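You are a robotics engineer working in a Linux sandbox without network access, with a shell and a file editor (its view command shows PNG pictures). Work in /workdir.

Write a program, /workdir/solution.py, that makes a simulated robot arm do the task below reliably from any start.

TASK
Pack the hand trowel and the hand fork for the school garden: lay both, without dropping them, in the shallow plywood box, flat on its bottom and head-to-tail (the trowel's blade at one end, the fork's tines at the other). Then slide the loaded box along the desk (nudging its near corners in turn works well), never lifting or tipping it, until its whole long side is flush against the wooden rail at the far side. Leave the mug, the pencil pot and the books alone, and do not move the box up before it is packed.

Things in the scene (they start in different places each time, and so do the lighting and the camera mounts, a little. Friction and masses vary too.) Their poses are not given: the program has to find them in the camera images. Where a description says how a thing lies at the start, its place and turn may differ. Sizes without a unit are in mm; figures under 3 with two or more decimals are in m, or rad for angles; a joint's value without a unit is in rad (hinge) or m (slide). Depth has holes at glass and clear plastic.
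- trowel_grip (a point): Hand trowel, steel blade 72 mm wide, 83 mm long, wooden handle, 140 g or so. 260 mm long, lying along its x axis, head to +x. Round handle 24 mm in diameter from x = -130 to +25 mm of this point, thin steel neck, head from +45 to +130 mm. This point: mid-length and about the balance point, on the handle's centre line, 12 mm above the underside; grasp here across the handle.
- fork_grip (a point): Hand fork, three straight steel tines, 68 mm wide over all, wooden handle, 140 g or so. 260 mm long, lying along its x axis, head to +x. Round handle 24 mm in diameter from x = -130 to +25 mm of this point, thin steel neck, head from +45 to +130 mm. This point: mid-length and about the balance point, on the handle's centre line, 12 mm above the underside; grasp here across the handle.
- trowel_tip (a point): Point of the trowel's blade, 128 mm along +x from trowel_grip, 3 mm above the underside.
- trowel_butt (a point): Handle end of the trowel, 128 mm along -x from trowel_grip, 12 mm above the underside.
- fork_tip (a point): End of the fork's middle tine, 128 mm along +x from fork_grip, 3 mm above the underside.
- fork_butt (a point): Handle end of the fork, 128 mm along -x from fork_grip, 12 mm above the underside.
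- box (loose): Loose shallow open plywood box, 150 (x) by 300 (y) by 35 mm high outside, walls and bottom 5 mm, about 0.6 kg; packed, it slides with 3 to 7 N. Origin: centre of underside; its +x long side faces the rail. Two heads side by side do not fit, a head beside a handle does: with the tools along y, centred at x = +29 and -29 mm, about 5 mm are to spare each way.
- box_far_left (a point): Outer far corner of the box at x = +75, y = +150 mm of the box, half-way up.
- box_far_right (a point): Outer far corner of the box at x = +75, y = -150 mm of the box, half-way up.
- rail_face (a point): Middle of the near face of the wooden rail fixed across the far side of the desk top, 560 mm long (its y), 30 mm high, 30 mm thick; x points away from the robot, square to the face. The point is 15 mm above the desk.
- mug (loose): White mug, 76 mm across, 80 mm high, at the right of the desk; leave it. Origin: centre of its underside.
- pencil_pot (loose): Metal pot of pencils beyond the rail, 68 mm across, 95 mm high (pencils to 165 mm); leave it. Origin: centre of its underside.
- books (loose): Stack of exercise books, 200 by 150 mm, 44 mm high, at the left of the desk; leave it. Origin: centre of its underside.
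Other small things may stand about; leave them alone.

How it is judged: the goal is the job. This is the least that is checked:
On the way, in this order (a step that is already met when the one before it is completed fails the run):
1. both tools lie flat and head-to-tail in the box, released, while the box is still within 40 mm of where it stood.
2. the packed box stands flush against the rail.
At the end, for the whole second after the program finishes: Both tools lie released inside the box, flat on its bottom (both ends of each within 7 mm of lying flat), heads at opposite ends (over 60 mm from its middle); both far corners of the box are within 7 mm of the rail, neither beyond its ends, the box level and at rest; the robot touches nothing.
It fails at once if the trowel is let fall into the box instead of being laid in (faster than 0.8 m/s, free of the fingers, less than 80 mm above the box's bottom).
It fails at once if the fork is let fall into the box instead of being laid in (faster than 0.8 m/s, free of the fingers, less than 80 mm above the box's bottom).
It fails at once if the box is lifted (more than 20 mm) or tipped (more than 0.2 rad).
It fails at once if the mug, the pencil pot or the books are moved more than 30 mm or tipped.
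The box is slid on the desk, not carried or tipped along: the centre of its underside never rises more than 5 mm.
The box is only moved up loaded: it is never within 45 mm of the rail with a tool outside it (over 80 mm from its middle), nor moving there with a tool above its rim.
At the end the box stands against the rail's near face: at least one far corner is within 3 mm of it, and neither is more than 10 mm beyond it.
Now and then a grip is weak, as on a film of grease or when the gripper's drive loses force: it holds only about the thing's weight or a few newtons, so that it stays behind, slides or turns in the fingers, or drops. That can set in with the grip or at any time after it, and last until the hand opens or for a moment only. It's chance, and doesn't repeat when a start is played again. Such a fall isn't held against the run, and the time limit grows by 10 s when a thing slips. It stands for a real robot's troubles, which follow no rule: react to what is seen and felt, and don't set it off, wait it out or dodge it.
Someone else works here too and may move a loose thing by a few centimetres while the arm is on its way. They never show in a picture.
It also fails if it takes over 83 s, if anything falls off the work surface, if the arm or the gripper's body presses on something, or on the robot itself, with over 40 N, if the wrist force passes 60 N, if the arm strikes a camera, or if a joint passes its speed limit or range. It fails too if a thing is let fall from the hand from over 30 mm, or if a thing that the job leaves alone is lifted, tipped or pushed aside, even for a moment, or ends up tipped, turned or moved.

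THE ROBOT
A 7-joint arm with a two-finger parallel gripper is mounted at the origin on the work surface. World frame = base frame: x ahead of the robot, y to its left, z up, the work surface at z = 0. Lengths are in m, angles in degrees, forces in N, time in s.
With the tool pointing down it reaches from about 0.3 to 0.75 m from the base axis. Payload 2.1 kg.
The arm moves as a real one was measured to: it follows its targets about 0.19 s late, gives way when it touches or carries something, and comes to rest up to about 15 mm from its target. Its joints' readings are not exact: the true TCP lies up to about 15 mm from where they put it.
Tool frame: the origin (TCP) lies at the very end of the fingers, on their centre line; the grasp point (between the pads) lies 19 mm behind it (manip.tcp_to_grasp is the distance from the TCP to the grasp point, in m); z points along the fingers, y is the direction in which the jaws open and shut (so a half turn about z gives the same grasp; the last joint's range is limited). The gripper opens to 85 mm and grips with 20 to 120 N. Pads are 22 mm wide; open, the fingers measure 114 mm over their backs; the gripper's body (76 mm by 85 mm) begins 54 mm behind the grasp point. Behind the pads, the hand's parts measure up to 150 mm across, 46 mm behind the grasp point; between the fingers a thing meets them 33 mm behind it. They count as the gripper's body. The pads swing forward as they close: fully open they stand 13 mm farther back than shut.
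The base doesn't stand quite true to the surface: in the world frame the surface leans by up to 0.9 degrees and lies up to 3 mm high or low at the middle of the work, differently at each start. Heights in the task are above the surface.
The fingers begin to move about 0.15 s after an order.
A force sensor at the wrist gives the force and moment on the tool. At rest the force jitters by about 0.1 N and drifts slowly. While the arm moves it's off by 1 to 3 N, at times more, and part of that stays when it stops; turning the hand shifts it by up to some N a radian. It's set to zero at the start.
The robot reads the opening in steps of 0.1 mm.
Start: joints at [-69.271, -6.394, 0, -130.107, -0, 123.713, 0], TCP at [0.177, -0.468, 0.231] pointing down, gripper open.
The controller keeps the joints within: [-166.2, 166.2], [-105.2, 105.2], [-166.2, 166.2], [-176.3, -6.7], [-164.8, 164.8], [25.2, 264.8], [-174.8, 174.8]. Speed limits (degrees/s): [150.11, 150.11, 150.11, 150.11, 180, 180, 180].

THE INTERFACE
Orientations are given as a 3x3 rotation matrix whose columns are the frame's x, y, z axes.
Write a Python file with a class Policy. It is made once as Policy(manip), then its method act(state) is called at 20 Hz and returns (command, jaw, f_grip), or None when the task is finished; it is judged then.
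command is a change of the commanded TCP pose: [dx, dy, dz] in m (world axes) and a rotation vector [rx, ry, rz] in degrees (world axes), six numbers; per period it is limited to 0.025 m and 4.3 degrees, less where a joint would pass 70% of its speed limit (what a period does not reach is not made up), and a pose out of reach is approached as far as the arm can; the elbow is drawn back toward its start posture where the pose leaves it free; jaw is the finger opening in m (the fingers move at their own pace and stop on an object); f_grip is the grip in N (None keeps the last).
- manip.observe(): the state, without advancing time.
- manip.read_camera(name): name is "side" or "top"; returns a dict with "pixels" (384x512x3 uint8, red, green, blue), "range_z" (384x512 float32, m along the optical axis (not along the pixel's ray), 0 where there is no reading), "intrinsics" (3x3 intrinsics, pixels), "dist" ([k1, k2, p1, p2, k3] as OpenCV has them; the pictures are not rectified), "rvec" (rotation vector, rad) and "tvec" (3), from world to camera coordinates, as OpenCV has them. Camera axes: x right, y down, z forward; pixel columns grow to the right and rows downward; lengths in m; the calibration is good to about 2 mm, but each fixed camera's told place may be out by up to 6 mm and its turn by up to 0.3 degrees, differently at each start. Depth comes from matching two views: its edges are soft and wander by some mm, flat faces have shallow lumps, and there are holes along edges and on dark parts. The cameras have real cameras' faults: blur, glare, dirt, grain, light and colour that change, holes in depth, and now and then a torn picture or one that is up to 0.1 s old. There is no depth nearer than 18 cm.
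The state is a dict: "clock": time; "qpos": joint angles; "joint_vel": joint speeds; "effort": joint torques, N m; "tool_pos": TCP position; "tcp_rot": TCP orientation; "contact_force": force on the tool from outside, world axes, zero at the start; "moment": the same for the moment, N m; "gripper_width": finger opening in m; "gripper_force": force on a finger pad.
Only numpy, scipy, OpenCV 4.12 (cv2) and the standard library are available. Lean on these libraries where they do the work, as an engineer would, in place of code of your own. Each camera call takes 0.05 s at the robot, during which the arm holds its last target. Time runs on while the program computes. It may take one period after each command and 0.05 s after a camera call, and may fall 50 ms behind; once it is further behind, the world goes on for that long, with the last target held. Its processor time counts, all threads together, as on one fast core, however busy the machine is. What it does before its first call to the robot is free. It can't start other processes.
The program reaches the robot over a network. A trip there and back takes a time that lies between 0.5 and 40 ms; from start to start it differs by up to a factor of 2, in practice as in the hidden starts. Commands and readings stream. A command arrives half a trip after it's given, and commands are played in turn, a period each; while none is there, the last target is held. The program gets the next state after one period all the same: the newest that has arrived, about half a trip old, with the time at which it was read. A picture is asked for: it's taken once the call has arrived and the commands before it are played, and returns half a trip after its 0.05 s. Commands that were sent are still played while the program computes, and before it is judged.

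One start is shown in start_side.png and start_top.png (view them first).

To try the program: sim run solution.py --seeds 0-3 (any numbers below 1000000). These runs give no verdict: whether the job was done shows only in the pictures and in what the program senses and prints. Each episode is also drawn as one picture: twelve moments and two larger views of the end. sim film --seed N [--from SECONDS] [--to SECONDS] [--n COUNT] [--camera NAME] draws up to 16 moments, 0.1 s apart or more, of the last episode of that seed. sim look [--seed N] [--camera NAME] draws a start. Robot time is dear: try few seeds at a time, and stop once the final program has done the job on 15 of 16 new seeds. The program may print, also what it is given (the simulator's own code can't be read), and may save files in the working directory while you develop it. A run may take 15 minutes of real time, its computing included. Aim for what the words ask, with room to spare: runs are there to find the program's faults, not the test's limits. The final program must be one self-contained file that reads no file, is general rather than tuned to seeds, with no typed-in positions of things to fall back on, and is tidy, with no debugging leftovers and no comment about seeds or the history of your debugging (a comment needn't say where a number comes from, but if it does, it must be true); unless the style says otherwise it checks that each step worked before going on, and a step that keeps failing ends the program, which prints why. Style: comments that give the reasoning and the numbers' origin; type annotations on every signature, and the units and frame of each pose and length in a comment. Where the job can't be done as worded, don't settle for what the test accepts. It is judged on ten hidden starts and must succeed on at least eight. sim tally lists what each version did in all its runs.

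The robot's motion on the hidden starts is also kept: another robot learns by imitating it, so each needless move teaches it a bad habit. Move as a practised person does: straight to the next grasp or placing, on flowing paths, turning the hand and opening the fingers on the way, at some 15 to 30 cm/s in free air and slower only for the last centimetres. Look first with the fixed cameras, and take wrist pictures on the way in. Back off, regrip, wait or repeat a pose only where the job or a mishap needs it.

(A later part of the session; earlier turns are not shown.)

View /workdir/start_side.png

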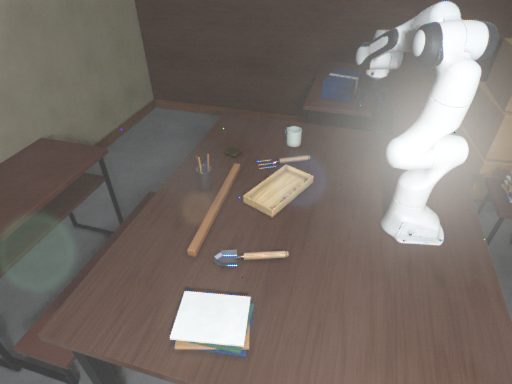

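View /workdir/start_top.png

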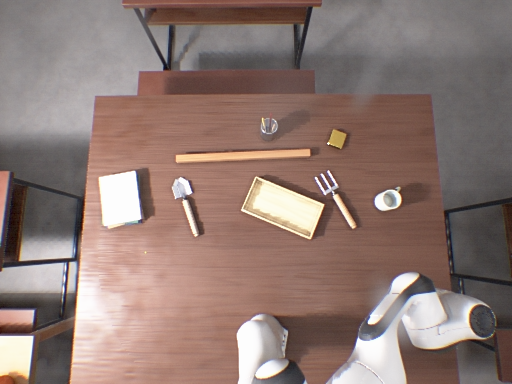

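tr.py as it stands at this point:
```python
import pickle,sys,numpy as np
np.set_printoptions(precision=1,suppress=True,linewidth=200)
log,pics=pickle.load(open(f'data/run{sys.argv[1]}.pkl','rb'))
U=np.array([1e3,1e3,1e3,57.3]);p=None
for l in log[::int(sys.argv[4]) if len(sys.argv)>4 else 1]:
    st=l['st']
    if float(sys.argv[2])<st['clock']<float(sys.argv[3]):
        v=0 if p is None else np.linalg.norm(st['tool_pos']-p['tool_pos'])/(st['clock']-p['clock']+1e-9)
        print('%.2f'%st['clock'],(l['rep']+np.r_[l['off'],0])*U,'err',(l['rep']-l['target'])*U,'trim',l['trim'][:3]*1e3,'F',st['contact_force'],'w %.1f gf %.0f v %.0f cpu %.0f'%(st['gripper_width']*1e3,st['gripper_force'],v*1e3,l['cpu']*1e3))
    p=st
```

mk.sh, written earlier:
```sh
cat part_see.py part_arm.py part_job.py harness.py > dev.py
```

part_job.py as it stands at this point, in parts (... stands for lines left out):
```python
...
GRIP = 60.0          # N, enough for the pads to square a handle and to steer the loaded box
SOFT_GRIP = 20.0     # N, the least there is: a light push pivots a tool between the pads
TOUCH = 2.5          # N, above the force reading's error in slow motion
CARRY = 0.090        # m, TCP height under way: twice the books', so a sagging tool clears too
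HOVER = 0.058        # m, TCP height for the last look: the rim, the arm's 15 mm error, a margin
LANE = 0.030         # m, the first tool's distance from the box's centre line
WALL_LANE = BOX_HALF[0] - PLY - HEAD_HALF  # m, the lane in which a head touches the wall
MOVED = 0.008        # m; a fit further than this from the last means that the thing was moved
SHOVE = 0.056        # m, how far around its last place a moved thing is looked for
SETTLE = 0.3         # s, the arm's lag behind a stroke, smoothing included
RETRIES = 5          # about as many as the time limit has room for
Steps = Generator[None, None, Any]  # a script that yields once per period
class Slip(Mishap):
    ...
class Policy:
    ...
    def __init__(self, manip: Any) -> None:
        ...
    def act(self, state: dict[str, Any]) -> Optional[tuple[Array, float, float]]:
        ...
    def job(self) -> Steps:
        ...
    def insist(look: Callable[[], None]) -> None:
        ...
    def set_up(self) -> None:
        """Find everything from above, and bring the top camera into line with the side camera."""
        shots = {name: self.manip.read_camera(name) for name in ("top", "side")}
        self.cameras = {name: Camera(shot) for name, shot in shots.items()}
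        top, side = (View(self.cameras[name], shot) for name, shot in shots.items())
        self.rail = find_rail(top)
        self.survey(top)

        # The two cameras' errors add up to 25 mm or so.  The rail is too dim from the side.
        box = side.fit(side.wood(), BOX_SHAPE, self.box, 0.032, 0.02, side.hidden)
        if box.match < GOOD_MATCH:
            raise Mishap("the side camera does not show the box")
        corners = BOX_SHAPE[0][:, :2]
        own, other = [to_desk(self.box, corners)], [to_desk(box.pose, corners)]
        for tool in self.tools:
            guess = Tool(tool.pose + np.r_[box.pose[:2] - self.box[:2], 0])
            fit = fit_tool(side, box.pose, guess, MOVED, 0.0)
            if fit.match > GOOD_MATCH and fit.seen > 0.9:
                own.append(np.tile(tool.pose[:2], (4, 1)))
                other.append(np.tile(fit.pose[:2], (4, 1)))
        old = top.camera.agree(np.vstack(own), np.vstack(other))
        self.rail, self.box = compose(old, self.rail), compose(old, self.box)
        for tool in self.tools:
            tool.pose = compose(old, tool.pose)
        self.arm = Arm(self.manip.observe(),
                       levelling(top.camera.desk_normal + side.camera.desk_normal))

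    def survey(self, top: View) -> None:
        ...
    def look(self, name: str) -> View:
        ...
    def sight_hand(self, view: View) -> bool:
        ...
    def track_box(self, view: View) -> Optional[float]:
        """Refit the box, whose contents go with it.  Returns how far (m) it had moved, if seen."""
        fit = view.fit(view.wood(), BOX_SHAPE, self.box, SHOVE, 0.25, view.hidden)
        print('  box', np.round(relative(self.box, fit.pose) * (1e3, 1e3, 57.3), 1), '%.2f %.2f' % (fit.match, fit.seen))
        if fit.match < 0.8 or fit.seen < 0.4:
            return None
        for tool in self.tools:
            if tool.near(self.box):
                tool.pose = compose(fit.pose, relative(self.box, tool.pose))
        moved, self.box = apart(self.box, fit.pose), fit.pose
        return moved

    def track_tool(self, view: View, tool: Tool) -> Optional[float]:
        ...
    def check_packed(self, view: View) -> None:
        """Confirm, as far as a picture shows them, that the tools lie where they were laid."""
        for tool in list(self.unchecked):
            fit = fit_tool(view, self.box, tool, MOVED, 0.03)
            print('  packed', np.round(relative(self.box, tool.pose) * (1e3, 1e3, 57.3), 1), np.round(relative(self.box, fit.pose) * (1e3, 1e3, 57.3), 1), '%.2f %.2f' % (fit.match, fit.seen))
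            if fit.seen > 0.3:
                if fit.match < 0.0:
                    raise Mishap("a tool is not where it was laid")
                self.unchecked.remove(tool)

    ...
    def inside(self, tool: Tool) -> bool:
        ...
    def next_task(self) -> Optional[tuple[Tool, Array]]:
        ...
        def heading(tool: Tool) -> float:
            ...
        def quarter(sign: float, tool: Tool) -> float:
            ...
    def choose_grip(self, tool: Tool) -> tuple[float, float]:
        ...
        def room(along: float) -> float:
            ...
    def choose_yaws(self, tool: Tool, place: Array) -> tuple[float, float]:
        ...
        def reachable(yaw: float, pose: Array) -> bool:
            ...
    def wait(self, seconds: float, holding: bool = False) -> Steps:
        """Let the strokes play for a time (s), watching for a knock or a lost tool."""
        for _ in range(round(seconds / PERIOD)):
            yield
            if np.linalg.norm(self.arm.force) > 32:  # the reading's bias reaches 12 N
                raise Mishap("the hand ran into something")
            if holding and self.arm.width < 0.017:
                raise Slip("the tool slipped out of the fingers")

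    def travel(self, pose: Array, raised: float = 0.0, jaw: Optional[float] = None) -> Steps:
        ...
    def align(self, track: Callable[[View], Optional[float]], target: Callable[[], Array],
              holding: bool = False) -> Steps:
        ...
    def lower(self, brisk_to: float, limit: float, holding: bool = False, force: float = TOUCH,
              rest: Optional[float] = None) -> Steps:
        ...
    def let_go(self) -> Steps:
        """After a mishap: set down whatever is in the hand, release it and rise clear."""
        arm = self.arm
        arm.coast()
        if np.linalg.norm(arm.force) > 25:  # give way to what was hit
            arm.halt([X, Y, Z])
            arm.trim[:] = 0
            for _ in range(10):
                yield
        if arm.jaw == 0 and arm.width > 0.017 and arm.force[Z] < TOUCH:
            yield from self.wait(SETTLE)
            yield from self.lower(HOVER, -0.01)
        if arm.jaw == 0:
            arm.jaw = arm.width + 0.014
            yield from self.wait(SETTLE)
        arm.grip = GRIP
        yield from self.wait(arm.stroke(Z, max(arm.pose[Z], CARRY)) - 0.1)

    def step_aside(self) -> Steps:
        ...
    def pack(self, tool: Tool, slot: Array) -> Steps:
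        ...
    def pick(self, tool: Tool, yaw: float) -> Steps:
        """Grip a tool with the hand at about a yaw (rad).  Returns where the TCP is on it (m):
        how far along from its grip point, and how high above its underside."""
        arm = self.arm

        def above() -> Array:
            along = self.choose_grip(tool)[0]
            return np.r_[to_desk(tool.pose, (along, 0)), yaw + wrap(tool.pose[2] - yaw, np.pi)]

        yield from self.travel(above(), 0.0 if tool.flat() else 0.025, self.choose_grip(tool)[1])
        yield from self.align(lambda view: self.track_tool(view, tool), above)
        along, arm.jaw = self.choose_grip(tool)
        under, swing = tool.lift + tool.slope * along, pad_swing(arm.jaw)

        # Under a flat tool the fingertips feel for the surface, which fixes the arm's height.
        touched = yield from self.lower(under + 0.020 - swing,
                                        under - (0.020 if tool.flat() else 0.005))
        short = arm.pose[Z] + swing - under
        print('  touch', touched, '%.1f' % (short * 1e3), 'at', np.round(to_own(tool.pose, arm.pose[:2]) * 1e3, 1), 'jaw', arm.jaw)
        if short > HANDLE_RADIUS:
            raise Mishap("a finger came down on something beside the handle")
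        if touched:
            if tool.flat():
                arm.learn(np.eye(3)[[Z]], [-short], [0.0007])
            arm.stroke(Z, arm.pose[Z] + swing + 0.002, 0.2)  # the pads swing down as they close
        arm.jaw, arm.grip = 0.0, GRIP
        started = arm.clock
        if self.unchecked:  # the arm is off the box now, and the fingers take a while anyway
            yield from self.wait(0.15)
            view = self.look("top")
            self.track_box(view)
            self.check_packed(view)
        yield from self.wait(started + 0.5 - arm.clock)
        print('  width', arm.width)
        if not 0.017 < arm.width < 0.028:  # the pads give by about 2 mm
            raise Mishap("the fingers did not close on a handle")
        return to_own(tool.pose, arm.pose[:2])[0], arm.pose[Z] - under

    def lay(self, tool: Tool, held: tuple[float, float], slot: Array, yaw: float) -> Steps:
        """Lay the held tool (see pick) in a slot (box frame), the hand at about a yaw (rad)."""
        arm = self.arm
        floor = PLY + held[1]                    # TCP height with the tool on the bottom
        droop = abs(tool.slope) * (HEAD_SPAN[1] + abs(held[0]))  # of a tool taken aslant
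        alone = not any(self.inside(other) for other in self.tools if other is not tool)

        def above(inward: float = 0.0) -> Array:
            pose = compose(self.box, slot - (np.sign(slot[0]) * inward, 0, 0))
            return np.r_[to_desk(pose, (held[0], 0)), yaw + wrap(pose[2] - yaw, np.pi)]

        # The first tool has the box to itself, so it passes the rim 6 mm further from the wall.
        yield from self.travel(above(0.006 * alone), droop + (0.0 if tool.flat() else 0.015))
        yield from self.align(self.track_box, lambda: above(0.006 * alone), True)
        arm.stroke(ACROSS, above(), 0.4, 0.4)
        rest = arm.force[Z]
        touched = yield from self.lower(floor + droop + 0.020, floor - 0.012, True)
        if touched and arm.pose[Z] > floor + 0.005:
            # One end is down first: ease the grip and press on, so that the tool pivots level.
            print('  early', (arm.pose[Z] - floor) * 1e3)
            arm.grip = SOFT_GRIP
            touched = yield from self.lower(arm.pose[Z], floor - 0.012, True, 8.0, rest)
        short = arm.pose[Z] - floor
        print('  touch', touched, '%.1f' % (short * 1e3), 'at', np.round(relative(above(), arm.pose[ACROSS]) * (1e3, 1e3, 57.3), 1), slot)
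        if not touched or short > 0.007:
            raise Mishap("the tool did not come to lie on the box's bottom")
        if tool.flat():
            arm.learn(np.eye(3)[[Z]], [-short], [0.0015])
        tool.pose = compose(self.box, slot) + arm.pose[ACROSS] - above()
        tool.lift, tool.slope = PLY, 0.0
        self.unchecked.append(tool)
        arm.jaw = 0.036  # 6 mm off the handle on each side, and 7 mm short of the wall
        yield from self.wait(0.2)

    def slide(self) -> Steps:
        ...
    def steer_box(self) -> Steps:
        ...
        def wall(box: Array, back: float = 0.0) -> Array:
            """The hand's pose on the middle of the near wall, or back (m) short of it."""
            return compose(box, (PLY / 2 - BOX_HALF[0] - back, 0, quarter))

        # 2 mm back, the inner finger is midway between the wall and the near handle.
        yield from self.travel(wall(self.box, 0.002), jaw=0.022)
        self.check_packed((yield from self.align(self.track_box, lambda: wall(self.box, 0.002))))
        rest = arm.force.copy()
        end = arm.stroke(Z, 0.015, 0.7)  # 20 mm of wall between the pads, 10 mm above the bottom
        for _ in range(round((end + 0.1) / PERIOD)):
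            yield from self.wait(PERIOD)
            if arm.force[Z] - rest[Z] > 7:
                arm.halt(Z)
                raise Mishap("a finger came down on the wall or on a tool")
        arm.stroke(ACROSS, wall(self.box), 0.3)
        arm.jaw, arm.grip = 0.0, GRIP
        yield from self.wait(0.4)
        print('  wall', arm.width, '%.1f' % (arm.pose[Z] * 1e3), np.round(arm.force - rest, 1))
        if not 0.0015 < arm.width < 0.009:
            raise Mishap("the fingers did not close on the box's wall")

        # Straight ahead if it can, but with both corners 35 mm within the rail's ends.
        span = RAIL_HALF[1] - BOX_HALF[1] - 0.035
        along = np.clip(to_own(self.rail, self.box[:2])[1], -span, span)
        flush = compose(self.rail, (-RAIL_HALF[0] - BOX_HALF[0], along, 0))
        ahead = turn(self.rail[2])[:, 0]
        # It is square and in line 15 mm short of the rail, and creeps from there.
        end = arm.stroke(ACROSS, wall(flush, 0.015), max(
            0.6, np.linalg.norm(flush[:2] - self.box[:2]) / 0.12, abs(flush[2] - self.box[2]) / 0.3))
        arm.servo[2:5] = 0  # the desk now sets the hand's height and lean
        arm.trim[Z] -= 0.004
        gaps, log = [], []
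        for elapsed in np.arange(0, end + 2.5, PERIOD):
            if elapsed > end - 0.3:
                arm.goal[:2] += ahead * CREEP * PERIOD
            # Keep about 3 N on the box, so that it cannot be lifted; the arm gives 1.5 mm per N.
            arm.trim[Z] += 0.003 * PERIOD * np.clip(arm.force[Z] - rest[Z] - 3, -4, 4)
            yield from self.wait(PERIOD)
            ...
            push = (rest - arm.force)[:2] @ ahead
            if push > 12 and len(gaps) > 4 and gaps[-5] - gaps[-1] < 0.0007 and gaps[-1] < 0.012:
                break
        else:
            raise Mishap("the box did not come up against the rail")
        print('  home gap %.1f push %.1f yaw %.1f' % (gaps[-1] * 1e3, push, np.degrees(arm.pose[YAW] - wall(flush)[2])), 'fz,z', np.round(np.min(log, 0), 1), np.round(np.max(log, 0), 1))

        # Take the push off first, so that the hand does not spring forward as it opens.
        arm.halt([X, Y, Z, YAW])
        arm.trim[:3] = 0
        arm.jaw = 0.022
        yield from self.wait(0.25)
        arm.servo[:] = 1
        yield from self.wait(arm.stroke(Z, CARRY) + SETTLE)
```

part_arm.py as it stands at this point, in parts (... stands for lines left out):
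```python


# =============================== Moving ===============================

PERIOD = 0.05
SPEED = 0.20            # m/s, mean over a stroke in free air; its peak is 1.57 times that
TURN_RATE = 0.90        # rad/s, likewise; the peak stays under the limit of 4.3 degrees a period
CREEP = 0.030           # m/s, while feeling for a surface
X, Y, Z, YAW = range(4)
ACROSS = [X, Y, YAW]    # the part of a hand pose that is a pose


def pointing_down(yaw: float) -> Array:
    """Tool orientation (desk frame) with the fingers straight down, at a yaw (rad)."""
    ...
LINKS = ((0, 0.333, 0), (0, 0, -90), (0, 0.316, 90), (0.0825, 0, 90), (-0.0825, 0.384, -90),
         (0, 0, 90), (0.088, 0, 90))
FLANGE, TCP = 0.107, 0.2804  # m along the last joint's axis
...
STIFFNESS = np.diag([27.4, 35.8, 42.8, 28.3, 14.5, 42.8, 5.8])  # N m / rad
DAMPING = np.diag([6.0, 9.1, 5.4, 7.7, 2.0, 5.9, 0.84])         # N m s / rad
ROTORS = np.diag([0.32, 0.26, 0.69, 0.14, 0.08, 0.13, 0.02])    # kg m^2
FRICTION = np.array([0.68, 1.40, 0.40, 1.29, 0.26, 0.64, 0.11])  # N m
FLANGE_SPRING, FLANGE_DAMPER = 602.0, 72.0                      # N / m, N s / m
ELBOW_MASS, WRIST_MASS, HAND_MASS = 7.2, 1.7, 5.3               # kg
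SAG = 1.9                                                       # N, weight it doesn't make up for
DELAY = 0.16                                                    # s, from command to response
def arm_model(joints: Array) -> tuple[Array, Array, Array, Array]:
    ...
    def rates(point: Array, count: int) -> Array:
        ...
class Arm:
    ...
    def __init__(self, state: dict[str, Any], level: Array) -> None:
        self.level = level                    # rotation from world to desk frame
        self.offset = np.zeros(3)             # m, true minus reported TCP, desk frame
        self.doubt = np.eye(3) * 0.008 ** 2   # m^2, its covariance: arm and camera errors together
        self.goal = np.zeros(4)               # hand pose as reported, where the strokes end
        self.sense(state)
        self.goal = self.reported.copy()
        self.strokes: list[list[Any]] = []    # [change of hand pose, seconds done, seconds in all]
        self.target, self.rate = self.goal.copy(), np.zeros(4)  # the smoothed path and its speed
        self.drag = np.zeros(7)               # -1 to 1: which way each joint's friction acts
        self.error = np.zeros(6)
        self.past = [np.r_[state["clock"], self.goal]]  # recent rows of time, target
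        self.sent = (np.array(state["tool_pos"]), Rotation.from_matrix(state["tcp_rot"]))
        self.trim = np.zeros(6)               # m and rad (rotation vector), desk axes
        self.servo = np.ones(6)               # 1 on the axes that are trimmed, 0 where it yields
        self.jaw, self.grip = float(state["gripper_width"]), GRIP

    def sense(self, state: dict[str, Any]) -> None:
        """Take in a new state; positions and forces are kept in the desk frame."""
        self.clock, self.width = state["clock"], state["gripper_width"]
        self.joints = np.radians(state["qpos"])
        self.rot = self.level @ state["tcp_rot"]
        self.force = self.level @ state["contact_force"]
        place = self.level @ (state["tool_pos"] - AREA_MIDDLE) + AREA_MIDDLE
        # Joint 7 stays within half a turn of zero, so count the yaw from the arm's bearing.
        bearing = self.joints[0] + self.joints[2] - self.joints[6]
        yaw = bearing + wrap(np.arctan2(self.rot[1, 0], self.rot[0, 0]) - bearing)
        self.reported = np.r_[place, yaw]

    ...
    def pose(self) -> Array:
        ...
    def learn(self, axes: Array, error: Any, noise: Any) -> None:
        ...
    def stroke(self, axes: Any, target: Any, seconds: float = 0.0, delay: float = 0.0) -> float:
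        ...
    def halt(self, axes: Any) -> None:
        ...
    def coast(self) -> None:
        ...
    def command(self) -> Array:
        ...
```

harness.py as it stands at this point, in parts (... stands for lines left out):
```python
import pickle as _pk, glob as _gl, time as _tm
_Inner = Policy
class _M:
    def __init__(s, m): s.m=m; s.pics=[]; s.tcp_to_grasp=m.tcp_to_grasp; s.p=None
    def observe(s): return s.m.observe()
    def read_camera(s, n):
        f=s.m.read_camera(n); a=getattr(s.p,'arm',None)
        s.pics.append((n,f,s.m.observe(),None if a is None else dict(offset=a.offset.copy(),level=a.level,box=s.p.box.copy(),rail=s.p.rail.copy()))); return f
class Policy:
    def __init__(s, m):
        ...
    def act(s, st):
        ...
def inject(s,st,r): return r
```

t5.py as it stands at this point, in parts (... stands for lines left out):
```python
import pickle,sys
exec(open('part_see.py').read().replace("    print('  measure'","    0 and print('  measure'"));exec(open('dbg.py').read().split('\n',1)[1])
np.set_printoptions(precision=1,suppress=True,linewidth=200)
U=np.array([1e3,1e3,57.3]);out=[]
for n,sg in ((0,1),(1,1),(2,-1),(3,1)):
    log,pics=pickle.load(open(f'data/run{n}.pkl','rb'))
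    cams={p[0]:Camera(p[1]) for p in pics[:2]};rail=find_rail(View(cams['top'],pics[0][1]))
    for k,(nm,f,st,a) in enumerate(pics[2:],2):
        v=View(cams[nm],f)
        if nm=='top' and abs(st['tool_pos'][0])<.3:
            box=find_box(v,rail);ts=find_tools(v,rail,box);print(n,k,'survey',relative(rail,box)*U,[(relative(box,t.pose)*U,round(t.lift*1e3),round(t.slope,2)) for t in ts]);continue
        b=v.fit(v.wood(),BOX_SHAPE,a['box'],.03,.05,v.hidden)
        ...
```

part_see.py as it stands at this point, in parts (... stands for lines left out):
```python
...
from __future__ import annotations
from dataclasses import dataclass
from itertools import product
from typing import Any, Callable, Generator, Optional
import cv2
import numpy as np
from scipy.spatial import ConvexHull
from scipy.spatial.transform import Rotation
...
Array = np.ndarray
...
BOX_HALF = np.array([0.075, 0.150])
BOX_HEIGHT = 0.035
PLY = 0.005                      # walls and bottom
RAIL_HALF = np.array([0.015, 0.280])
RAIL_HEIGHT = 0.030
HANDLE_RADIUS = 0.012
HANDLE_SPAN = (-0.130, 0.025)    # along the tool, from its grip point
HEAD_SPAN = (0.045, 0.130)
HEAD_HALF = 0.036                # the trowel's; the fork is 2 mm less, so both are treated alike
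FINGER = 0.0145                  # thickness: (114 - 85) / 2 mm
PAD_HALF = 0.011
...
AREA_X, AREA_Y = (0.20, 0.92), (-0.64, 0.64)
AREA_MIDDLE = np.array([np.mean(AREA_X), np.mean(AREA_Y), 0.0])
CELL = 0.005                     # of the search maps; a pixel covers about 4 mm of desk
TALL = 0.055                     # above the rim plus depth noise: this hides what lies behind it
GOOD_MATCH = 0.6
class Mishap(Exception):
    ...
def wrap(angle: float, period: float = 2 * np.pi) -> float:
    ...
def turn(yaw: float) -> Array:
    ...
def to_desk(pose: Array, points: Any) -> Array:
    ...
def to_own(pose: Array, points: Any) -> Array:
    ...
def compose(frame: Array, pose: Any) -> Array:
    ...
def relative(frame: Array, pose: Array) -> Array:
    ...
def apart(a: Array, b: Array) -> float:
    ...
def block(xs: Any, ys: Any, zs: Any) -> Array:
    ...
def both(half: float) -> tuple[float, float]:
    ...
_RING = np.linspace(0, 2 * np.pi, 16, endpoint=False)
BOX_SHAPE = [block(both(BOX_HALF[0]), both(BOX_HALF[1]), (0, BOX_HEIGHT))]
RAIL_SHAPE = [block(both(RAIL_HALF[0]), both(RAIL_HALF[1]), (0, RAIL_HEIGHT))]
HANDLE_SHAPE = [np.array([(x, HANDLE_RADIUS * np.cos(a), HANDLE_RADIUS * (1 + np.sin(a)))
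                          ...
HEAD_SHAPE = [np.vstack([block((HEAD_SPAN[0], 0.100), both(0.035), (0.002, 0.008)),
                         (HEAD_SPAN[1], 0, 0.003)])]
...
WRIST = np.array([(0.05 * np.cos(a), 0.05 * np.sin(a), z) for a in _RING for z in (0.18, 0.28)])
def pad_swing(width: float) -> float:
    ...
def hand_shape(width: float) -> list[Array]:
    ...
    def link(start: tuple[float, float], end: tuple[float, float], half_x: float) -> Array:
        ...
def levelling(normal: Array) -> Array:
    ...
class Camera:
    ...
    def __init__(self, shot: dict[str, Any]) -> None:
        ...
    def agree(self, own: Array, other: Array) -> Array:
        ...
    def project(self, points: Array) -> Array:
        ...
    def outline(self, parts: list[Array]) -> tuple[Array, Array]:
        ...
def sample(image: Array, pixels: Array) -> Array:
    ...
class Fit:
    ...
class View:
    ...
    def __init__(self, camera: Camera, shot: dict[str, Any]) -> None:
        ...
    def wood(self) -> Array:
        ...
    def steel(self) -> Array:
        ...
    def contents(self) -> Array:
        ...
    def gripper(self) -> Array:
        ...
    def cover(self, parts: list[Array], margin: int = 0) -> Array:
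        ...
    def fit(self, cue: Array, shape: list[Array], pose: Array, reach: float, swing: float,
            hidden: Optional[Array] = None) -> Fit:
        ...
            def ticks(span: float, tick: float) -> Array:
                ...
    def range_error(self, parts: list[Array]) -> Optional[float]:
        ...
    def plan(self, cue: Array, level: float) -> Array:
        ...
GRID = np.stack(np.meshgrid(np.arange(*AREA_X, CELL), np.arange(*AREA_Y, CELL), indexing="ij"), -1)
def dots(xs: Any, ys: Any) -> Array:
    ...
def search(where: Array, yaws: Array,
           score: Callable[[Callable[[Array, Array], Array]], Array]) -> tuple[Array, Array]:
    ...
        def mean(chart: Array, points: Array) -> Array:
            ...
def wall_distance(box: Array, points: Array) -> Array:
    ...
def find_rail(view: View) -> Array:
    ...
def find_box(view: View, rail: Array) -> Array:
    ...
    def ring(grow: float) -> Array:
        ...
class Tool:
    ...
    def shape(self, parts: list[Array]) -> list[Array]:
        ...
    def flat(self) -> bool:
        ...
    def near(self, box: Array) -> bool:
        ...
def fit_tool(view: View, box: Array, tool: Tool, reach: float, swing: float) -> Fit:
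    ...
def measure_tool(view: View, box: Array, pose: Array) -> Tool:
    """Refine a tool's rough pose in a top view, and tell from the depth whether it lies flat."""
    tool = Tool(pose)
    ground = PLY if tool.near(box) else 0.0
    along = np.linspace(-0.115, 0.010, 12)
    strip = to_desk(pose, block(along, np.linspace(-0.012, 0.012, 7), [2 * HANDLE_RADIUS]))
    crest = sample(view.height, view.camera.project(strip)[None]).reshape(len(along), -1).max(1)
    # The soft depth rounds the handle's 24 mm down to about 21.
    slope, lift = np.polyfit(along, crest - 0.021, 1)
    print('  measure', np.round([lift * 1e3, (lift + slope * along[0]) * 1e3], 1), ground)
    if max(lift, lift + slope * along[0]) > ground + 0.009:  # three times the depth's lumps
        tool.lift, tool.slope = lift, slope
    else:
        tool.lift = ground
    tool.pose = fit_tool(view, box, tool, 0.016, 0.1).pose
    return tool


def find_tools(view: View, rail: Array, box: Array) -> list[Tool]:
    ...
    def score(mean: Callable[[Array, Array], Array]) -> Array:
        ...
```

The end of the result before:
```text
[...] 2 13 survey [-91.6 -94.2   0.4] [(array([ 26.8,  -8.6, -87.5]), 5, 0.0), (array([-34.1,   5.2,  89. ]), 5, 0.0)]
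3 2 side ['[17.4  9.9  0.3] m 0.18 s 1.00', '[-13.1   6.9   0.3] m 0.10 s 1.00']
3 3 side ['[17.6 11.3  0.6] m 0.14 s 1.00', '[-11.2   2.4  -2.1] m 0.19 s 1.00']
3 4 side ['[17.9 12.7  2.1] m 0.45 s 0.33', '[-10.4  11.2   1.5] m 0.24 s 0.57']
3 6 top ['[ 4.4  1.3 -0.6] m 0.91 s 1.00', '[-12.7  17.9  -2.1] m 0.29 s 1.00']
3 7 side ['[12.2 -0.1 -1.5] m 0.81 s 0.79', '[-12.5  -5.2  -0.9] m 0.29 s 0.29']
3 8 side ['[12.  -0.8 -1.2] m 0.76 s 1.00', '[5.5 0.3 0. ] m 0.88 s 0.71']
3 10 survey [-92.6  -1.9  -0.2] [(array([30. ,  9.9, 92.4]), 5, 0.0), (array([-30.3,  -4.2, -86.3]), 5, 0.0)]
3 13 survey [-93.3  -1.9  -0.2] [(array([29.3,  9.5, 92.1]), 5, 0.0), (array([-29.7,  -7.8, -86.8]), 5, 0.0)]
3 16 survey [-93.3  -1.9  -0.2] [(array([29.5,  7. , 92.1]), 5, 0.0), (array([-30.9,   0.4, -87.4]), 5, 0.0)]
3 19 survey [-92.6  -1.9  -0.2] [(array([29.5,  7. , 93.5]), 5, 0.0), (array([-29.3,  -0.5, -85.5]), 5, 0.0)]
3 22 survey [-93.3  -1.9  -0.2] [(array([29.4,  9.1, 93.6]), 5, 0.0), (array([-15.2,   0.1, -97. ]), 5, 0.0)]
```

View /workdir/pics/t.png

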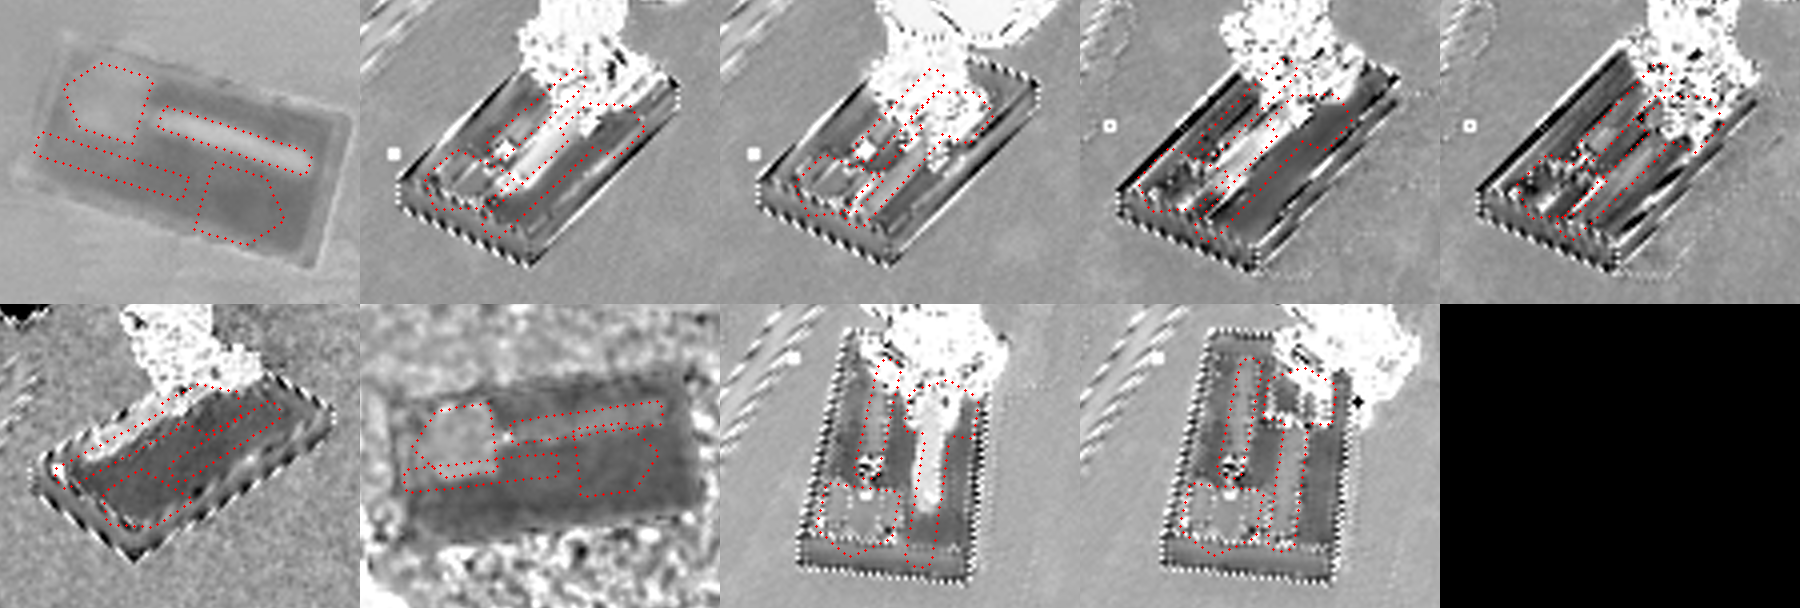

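```bash
cd /workdir; python - <<'E'
s=open('part_job.py').read()
s=s.replace("""        for tool in self.tools:
            if tool.near(self.box):
                tool.pose = compose(fit.pose, relative(self.box, tool.pose))
        moved, self.box = apart(self.box, fit.pose), fit.pose
        return moved
""","""        moved = apart(self.box, fit.pose)
        self.move_box(fit.pose)
        return moved

    def move_box(self, pose: Array) -> None:
        \"\"\"Note the box's new pose (desk frame); its contents go with it.\"\"\"
        for tool in self.tools:
            if tool.near(self.box):
                tool.pose = compose(pose, relative(self.box, tool.pose))
        self.box = pose
""").replace("Refit the box, whose contents go with it.  Returns how far (m) it had moved, if seen.","Refit the box.  Returns how far (m) it had moved, or None if it is not seen.")
s=s.replace("""        # Take the push off first""","""        self.move_box(flush)

        # Take the push off first""")
s=s.replace("""            yield
            if np.linalg.norm(self.arm.force) > 32:  # the reading's bias reaches 12 N
""","""            yield
            if self.arm.load > 28:  # the reading's bias reaches 12 N, the push on the rail 15
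""").replace("if np.linalg.norm(arm.force) > 25:","if arm.load > 25:")
s=s.replace("        arm.trim[Z] -= 0.004\n","")
s=s.replace("under + 0.020 - swing,","under + margin - swing,").replace("""        touched = yield from self.lower(under""","""        margin = 0.010 + 2 * np.sqrt(arm.doubt[Z, Z])
        touched = yield from self.lower(under""").replace("floor + droop + 0.020","floor + droop + 0.014")
s=s.replace("arm.goal[:2] += ahead * CREEP * PERIOD","arm.goal[:2] += ahead * 1.5 * CREEP * PERIOD")
s=s.replace("if fit.match < 0.0:","if fit.match < 0.5:")
open('part_job.py','w').write(s)
s=open('part_arm.py').read()
s=s.replace("CREEP = 0.030 ","CREEP = 0.020 ")
s=s.replace("""        self.force = self.level @ state["contact_force"]
""","""        before, self.force = self.force, self.level @ state["contact_force"]
        # The force (N) that has lasted two readings: every touch shows as a spike in one.
        self.load = min(np.linalg.norm(before), np.linalg.norm(self.force))
""").replace("""        self.goal = np.zeros(4)               # hand pose as reported, where the strokes end
        self.sense(state)
        self.goal = self.reported.copy()
""","""        self.force = np.zeros(3)
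        self.sense(state)
        self.goal = self.reported.copy()      # hand pose as reported, where the strokes end
""")
open('part_arm.py','w').write(s)
s=open('harness.py').read()
s=s.replace("rail=s.p.rail.copy())","rail=s.p.rail.copy(),tools=[(t.pose.copy(),t.lift,t.slope) for t in s.p.tools],cam=(s.p.cameras[n].rot.copy(),s.p.cameras[n].place.copy()))")
open('harness.py','w').write(s)
E
sh mk.sh; sim run dev.py --seeds 4-7
```

```text
seed 4: ran (23.0 s, 0.53 s of it while the program computed)
  peaks (forces smoothed over 0.04 s; joint_speed as a share of its limit): {'wrist_N': 14.42, 'joint_speed': 0.27}
  printed:
      measure [ 0.5 -2. ] 0.0
      measure [-1.7 -1. ] 0.0
      hand [-2.7  8.7] match 0.96 range 16.6 offset [-0.9 -3.6 -7.1]
      tool [-0.7 -0.2  0.9] 1.00 0.92 here 1.00 0.92
      touch True 0.6 at [-4.  -1.1] jaw 0.05349999999999999
      width 0.021942
      hand [-2.7 -1.2] match 0.98 range -3.2 offset [-3.4 -4.4 -7. ]
      box [0.6 0.  0.2] 1.00 0.78
      touch True 0.0 at [-1.1  0.4 -0.6] [0.03       0.         1.57079633]
      hand [-0.7 -1.3] match 0.86 range -1.6 offset [-4.2 -5.1 -6.5]
      tool [ 1.   1.  -0.3] 1.00 0.86 here 1.00 0.86
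      touch True 0.7 at [-2.9 -0.6] jaw 0.05349999999999999
      box [-0.7 -0.  -0.2] 1.00 1.00
      packed [29.6 -1.1 89.4] [29.3  5.6 90. ] 0.88 1.00
      width 0.021942
      hand [-1.4 -0.6] match 0.89 range -3.2 offset [-5.5 -5.2 -6.6]
      box [1.3 1.5 0.5] 1.00 0.77
      touch True 0.6 at [0.3 0.1 0.5] [-0.02690156  0.         -1.57079633]
      hand [0.6 2.1] match 0.80 range 3.3 offset [-5.  -5.1 -7.3]
      box [-1.4 -0.1 -0.7] 1.00 0.71
      packed [-26.9   0.  -89.5] [-26.3  -9.9 -87.7] 0.97 0.64
      wall 0.003392 17.5 [-3.2 -0.1  3.8]
      home gap 1.9 push 12.3 yaw -0.5 fz,z [ 1.7 16.1] [ 5.4 17.6]
      box [-0.6 -1.4  0.2] 1.00 0.74
      final [0.1 1.2] [-56. 244.]
    Done: both tools are packed and the box stands against the rail.
    saved run 6 t 21.6
seed 5: ran (29.56 s, 0.7 s of it while the program computed)
  peaks (forces smoothed over 0.04 s; joint_speed as a share of its limit): {'wrist_N': 16.17, 'joint_speed': 0.61}
  printed:
      measure [ 0.7 -0. ] 0.0
      measure [-0.9 -2.4] 0.0
      hand [0.7 9.2] match 0.96 range 6.5 offset [ 1.5  3.2 -3.2]
      tool [0.5 0.8 0.3] 1.00 0.89 here 1.00 0.89
      touch True 0.9 at [-3.4 -0.5] jaw 0.05349999999999999
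      width 0.021942
      hand [-3.4 -0.5] match 0.90 range 0.9 offset [-1.3  1.3 -4.3]
      box [-0.2  0.6 -0.6] 1.00 0.72
      touch True -0.9 at [ 0.3 -0.3  0.5] [ 0.03        0.         -1.57079633]
      hand [-3.3 -3.3] match 0.87 range -5.1 offset [-4.9  0.5 -1.6]
      tool [-2.5 -2.4 -0.3] 1.00 0.84 here 1.00 0.84
      touch True 1.1 at [-2.7 -0.7] jaw 0.05349999999999999
      box [ 0.3 -0.6  0.7] 1.00 1.00
      packed [ 29.4   0.1 -89.6] [ 29.3  -4.9 -87.4] 0.95 1.00
      width 0.021942
    At 14.6 s: the tool slipped out of the fingers; taking it again.
      hand [ 2.7 -1.3] match 0.78 range -5.0 offset [-2.7  0.3 -0.9]
      tool [-3.2  1.3 -0.6] 1.00 0.84 here 1.00 0.84
      touch True 2.1 at [-3.1 -0.4] jaw 0.05349999999999999
      width 0.021942
      hand [0.  6.7] match 0.83 range 3.2 offset [-1.7  2.1 -5. ]
      box [-0.3  0.7 -0.2] 1.00 0.77
      touch True -2.5 at [ 0.7 -0.4 -0.2] [-0.0268094   0.          1.57079633]
      hand [ 0.  -1.9] match 0.87 range -2.3 offset [-2.   2.9 -3.1]
      box [-0.4 -0.9 -0.5] 1.00 0.76
      packed [-27.    1.7  89.8] [-28.3  12.   91.9] 0.70 0.70
      wall 0.003392 17.6 [-1.9 -0.   4.7]
      home gap 1.3 push 12.2 yaw -0.1 fz,z [ 0.9 17.6] [ 6.2 18.6]
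      box [6.6 3.6 4.8] 0.84 0.76
      final [-18.8   6.2] [-216.   83.]
    Done: both tools are packed and the box stands against the rail.
    saved run 7 t 28.2
seed 6: ran (25.43 s, 0.69 s of it while the program computed)
  peaks (forces smoothed over 0.04 s; joint_speed as a share of its limit): {'wrist_N': 14.28, 'joint_speed': 0.46}
  printed:
      measure [-0.  -1.3] 0.0
      measure [2.  1.6] 0.0
      hand [-3.3 12. ] match 0.97 range 9.1 offset [-1.5  4.  -4.7]
      tool [-3.7 -1.9  1.2] 1.00 0.86 here 1.00 0.86
      touch True 2.0 at [-4.1 -0.4] jaw 0.05349999999999999
      width 0.021942
      hand [-2.  -2.1] match 0.93 range -6.1 offset [-3.4  2.  -5.2]
      box [1.4 0.2 0.2] 1.00 0.75
      touch True 1.2 at [0.5 0.5 0.1] [0.03       0.         1.57079633]
      hand [-0.7  0. ] match 0.95 range -2.1 offset [-4.   1.8 -5.6]
      tool [0.1 2.8 0.6] 1.00 0.89 here 1.00 0.89
      touch True 1.6 at [-3.  -0.4] jaw 0.05349999999999999
      box [-1.2 -1.6 -0.2] 1.00 0.99
      packed [30.7 -1.  90.1] [36.7  7.4 91.6] 0.81 1.00
      width 0.021942
      hand [0. 0.] match 0.88 range -4.4 offset [-3.9  1.6 -6.5]
      box [0.8 2.9 0.4] 1.00 0.76
      touch True -0.5 at [-0.6  0.8  0.2] [-0.02575288  0.         -1.57079633]
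      hand [ 0.  -0.7] match 0.90 range -5.0 offset [-4.1  2.  -5.9]
      box [0. 0. 0.] 1.00 0.71
      packed [-25.    0.8 -89.8] [-22.1   8.7 -91. ] 0.86 0.70
      wall 0.003392 17.6 [-3.1 -0.6  5.1]
      home gap -2.4 push 12.4 yaw -0.1 fz,z [-0.2 17.5] [ 5.9 18.4]
      box [1.3 1.3 0.4] 0.96 0.73
      final [-2.4 -0.1] [-61. 239.]
    Done: both tools are packed and the box stands against the rail.
    saved run 5 t 24.1
seed 7: ran (24.57 s, 0.89 s of it while the program computed)
  peaks (forces smoothed over 0.04 s; joint_speed as a share of its limit): {'wrist_N': 14.34, 'joint_speed': 0.28}
  printed:
      measure [0.7 1.4] 0.0
      measure [ 0.7 -0. ] 0.0
      hand [2.  8.5] match 0.95 range 6.7 offset [ 3.1  2.7 -3.3]
      tool [-0.7  0.6  0.9] 1.00 1.00 here 1.00 1.00
      touch True 2.8 at [-3.1 -1. ] jaw 0.05349999999999999
      width 0.021942
      hand [-3.4  3.4] match 0.97 range -2.6 offset [ 1.   2.1 -6.2]
      box [0.2 1.4 0.2] 1.00 0.78
      touch True -0.7 at [-0.7  0.6 -0.8] [0.03       0.         1.57079633]
      hand [-4.6 -2. ] match 0.81 range -2.2 offset [-3.5  1.3 -5. ]
      tool [ 1.5 -0.5 -0.6] 1.00 0.87 here 1.00 0.87
      touch True 0.9 at [-2.4 -0.5] jaw 0.05349999999999999
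      box [-0.2 -1.4  0. ] 1.00 1.00
      packed [29.3 -0.3 89.3] [29.4  8.5 91.4] 0.70 1.00
      width 0.021942
      hand [2.7 1.4] match 0.90 range -2.1 offset [-1.   2.3 -5.7]
      box [0.9 1.2 0.2] 1.00 0.71
      touch True 0.1 at [ 0.7 -1.5  0.4] [-0.02718371  0.         -1.57079633]
      hand [ 0.  -0.7] match 0.94 range 1.5 offset [-1.   1.8 -5.8]
      box [0. 0. 0.] 1.00 0.74
      packed [-25.7   0.6 -89.6] [-27.1   8.2 -89.9] 0.76 0.76
      wall 0.003286 18.1 [-3.5  0.   4. ]
      home gap 1.4 push 12.6 yaw -0.2 fz,z [ 1.6 18. ] [ 6.  18.5]
      box [-2.7 -0.1  0. ] 1.00 0.74
      final [2.7 2.7] [-223.   77.]
    Done: both tools are packed and the box stands against the rail.
    saved run 4 t 23.1
seed 4 drawn, picture: /workdir/pics/film_18_4.png
seed 5 drawn, picture: /workdir/pics/film_18_5.png
seed 6 drawn, picture: /workdir/pics/film_18_6.png
seed 7 drawn, picture: /workdir/pics/film_18_7.png
4 run
```

```bash
cd /workdir; cat > lib.py <<'E'
import pickle,sys
exec(open('part_see.py').read().replace("    print('  measure'","    0 and print('  measure'"));exec(open('dbg.py').read().split('\n',1)[1])
np.set_printoptions(precision=1,suppress=True,linewidth=200)
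U=np.array([1e3,1e3,57.3])
def views(n):
    log,pics=pickle.load(open(f'data/run{n}.pkl','rb'))
    cams={p[0]:Camera(p[1]) for p in pics[:2]}
    for k,(nm,f,st,a) in enumerate(pics):
        if a is None: continue
        cams[nm].rot,cams[nm].place=a['cam']
        yield k,nm,f,st,a,View(cams[nm],f)
def sheet(out,w,name='t'):
    while len(out)%w: out.append(out[0]*0)
    cv2.imwrite(f'pics/{name}.png',np.vstack([np.hstack(out[i:i+w]) for i in range(0,len(out),w)]))
def crop(f,v,it,p,z=5,h=34,w=46):
    u=v.camera.project(np.r_[p[:2],0]).astype(int);return draw(f,v.camera,it,(u[1]-h,u[1]+h,u[0]-w,u[0]+w),z)
E
cat > t6.py <<'E'
exec(open('lib.py').read())
o1=[];o2=[];o3=[]
for n in (4,5,6,7):
    V=list(views(n))
    k,nm,f,st,a,v=[x for x in V if x[1]=='top'][0]
    t=Tool(*a['tools'][0]) if a['tools'][0][1]>0 else Tool(*a['tools'][1])
    o1.append(crop(f,v,[(t.shape(HANDLE_SHAPE+HEAD_SHAPE),t.pose,(0,0,255))],a['box']))
    k,nm,f,st,a,v=V[-2];o3.append(crop(f,v,[(Tool(*t).shape(HANDLE_SHAPE+HEAD_SHAPE),t[0],(0,0,255)) for t in a['tools']],a['box']))
    k,nm,f,st,a,v=V[-1]
    b=v.fit(v.wood(),BOX_SHAPE,a['box'],.056,.25,v.hidden)
    o2.append(crop(f,v,[(BOX_SHAPE,b.pose,(0,0,255)),(BOX_SHAPE,a['box'],(255,0,0))],a['box']))
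sheet(o1+o3+o2,4)
E
python t6.py; python tr.py 7 13.6 15.6
```

View /workdir/pics/t.png

```text
13.61 [383.8 416.3  -3.   33.5] err [ 0.2 -0.9  4.1 -0.6] trim [ 1.1  2.3 -1.1] F [-1.1 -2.3  0.2] w 53.5 gf 0 v 29 cpu 0
13.66 [384.  416.6  -3.1  33.5] err [ 0.4 -0.6  5.  -0.6] trim [ 1.1  2.4 -1.3] F [-0.9 -2.8  1.3] w 53.5 gf 0 v 7 cpu 0
13.71 [384.4 416.1  -4.2  33.6] err [ 0.6 -0.4 -0.2 -0.6] trim [ 1.   2.4 -1.3] F [-4.  -4.8  7.8] w 53.5 gf 4 v 6 cpu 1
13.76 [384.3 416.2  -4.3  33.6] err [ 0.6 -0.4 -0.8 -0.6] trim [ 1.   2.5 -1.3] F [-4.3 -6.   8.8] w 53.5 gf 4 v 1 cpu 0
13.81 [384.3 416.2  -4.3  33.6] err [ 0.6 -0.4 -1.9 -0.6] trim [ 0.9  2.5 -1.3] F [-4.4 -6.6 11. ] w 53.5 gf 6 v 1 cpu 0
13.86 [384.9 416.3  -3.5  33.6] err [ 1.2 -0.2 -2.2 -0.5] trim [ 0.8  2.5 -1.3] F [-2.4 -4.7  2.1] w 53.5 gf 1 v 5 cpu 30
13.99 [386.4 416.8  -1.5  33.7] err [ 2.7  0.3 -1.2 -0.4] trim [ 0.5  2.5 -1.3] F [-0.7 -3.   0.2] w 39.0 gf 0 v 25 cpu 0
14.04 [386.7 417.1  -0.8  33.8] err [ 2.9  0.6 -1.3 -0.4] trim [ 0.2  2.5 -1.4] F [-0.8 -2.8 -0.3] w 31.5 gf 0 v 17 cpu 1
14.09 [386.8 417.4  -0.3  33.8] err [ 3.   0.8 -1.4 -0.3] trim [-0.1  2.4 -1.5] F [-2.8 -1.7  0.3] w 24.0 gf 2 v 10 cpu 0
14.14 [386.8 417.8   0.3  33.8] err [ 3.1  1.2 -1.1 -0.3] trim [-0.4  2.2 -1.6] F [-1.1 -2.5 -0.1] w 21.9 gf 59 v 15 cpu 1
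14.19 [386.4 418.1   0.3  33.8] err [ 2.6  1.5 -1.7 -0.3] trim [-0.6  2.1 -1.6] F [-1.  -2.3 -1.2] w 21.9 gf 59 v 11 cpu 0
14.24 [385.7 418.2   0.1  33.8] err [ 2.   1.7 -2.9 -0.3] trim [-0.8  1.9 -1.5] F [-0.6 -2.7 -0.4] w 21.9 gf 60 v 14 cpu 0
14.29 [385.3 418.4  -0.   33.9] err [ 1.6  1.9 -5.2 -0.3] trim [-1.   1.7 -1.4] F [-0.5 -3.1  1.2] w 21.9 gf 60 v 9 cpu 0
14.34 [385.3 418.5   0.1  33.9] err [ 1.6  2.  -8.6 -0.3] trim [-1.2  1.5 -1.2] F [-0.8 -2.9 -0.8] w 21.9 gf 59 v 3 cpu 2
14.39 [385.2 418.6   0.3  33.9] err [  1.5   2.1 -13.4  -0.3] trim [-1.3  1.3 -1. ] F [-0.8 -3.1 -1.7] w 23.5 gf 10 v 5 cpu 0
14.44 [385.2 418.8   1.4  33.9] err [  1.4   2.2 -18.9  -0.3] trim [-1.5  1.1 -0.6] F [-0.5 -3.  -1.6] w 23.6 gf 7 v 22 cpu 1
14.49 [385.2 418.9   4.   33.9] err [  1.4   2.4 -24.   -0.3] trim [-1.6  0.9 -0.2] F [-0.9 -2.9 -2. ] w 23.6 gf 6 v 53 cpu 2
14.54 [385.4 418.9   8.8  33.9] err [  1.5   2.9 -28.   -0.2] trim [-1.8  0.6  0.2] F [-1.2 -3.3 -1.1] w 23.6 gf 6 v 95 cpu 0
14.59 [385.7 418.8  15.8  34. ] err [  1.7   3.7 -30.1  -0.3] trim [-2.   0.4  0.5] F [-0.5 -3.  -1.2] w 22.3 gf 1 v 141 cpu 0
14.64 [386.4 418.7  25.2  34. ] err [  2.2   4.6 -28.7  -0.3] trim [-2.2  0.2  0.6] F [-0.2 -3.1 -0.5] w 14.3 gf 0 v 189 cpu 3
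14.69 [386.8 418.4  36.2  34.1] err [  2.6   4.9 -23.3  -0.3] trim [-2.5 -0.   0.5] F [-0.1 -2.6  0.4] w 6.3 gf 0 v 220 cpu 0
14.74 [387.  417.6  47.9  34.2] err [  2.7   4.6 -14.5  -0.2] trim [-2.8 -0.3  0.1] F [-0.4 -0.9  0.5] w 0.4 gf 0 v 235 cpu 0
14.79 [386.8 416.5  58.9  34.4] err [ 2.5  3.8 -4.4 -0.1] trim [-3.1 -0.5 -0.4] F [-0.5 -3.9  1.1] w 0.0 gf 0 v 220 cpu 2
14.84 [386.3 415.3  66.9  34.5] err [ 1.9  2.9  4.2 -0. ] trim [-3.3 -0.7 -0.9] F [-0.6 -3.5  2.7] w 0.0 gf 0 v 162 cpu 0
14.89 [385.4 414.3  70.5  34.5] err [1.  2.  8.8 0.1] trim [-3.4 -0.8 -1.4] F [-1.2 -3.5  2.6] w 0.0 gf 0 v 77 cpu 0
14.94 [384.  412.9  69.8  34.6] err [-0.5  0.7  9.2  0.1] trim [-3.4 -0.8 -1.9] F [-0.8 -2.6  0.5] w 0.0 gf 0 v 42 cpu 0
14.99 [381.9 410.8  66.7  34.6] err [-2.5 -1.4  6.9  0.1] trim [-3.1 -0.6 -2.3] F [-0.2 -2.   0.4] w 0.0 gf 0 v 86 cpu 0
15.04 [380.4 409.1  63.1  34.6] err [-4.  -3.1  3.9  0.1] trim [-2.7 -0.3 -2.4] F [-1.  -1.7 -0.3] w 0.0 gf 0 v 85 cpu 0
15.09 [380.1 408.5  60.1  34.7] err [-4.4 -3.8  1.4  0.2] trim [-2.3  0.1 -2.3] F [-1.4 -2.1 -0.5] w 0.0 gf 0 v 62 cpu 0
15.14 [380.4 408.4  57.8  34.7] err [-4.  -4.  -0.6  0.2] trim [-1.9  0.4 -2.1] F [-0.8 -2.5 -0.6] w 0.0 gf 0 v 47 cpu 0
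15.19 [380.9 408.3  56.4  34.7] err [-3.4 -4.4 -1.9  0.2] trim [-1.6  0.8 -1.8] F [-1.7 -2.8 -0.5] w 0.0 gf 0 v 30 cpu 1
15.24 [381.4 408.4  56.   34.7] err [-2.9 -4.8 -2.1  0.2] trim [-1.2  1.2 -1.5] F [-1.2 -2.8 -0.2] w 0.0 gf 0 v 12 cpu 1
15.29 [381.9 408.7  56.4  34.7] err [-2.3 -5.1 -1.7  0.3] trim [-1.   1.6 -1.3] F [-1.3 -3.3 -0.4] w 0.0 gf 0 v 15 cpu 0
15.34 [382.4 409.4  57.   34.7] err [-1.7 -4.9 -1.1  0.4] trim [-0.8  1.9 -1.2] F [-0.4 -2.7 -0.7] w 0.0 gf 0 v 21 cpu 2
15.39 [382.8 410.5  57.6  34.7] err [-1.2 -4.5 -0.4  0.4] trim [-0.7  2.2 -1.2] F [-0.7 -3.  -0.6] w 0.0 gf 0 v 26 cpu 1
15.44 [383.  411.6  58.3  34.7] err [-0.9 -4.   0.3  0.5] trim [-0.5  2.4 -1.2] F [-1.  -2.9 -0.1] w 0.0 gf 0 v 27 cpu 1
15.49 [383.  412.8  58.8  34.8] err [-0.7 -3.3  0.8  0.6] trim [-0.4  2.5 -1.2] F [-1.5 -3.  -0.2] w 0.0 gf 0 v 26 cpu 0
15.54 [383.1 414.   59.1  34.8] err [-0.6 -2.5  1.1  0.6] trim [-0.3  2.6 -1.4] F [-1.3 -2.6 -0.2] w 2.4 gf 0 v 24 cpu 1
15.59 [383.2 414.9  59.2  34.8] err [-0.5 -1.7  1.2  0.7] trim [-0.3  2.6 -1.5] F [-1.2 -3.  -0.2] w 9.6 gf 0 v 20 cpu 0
```

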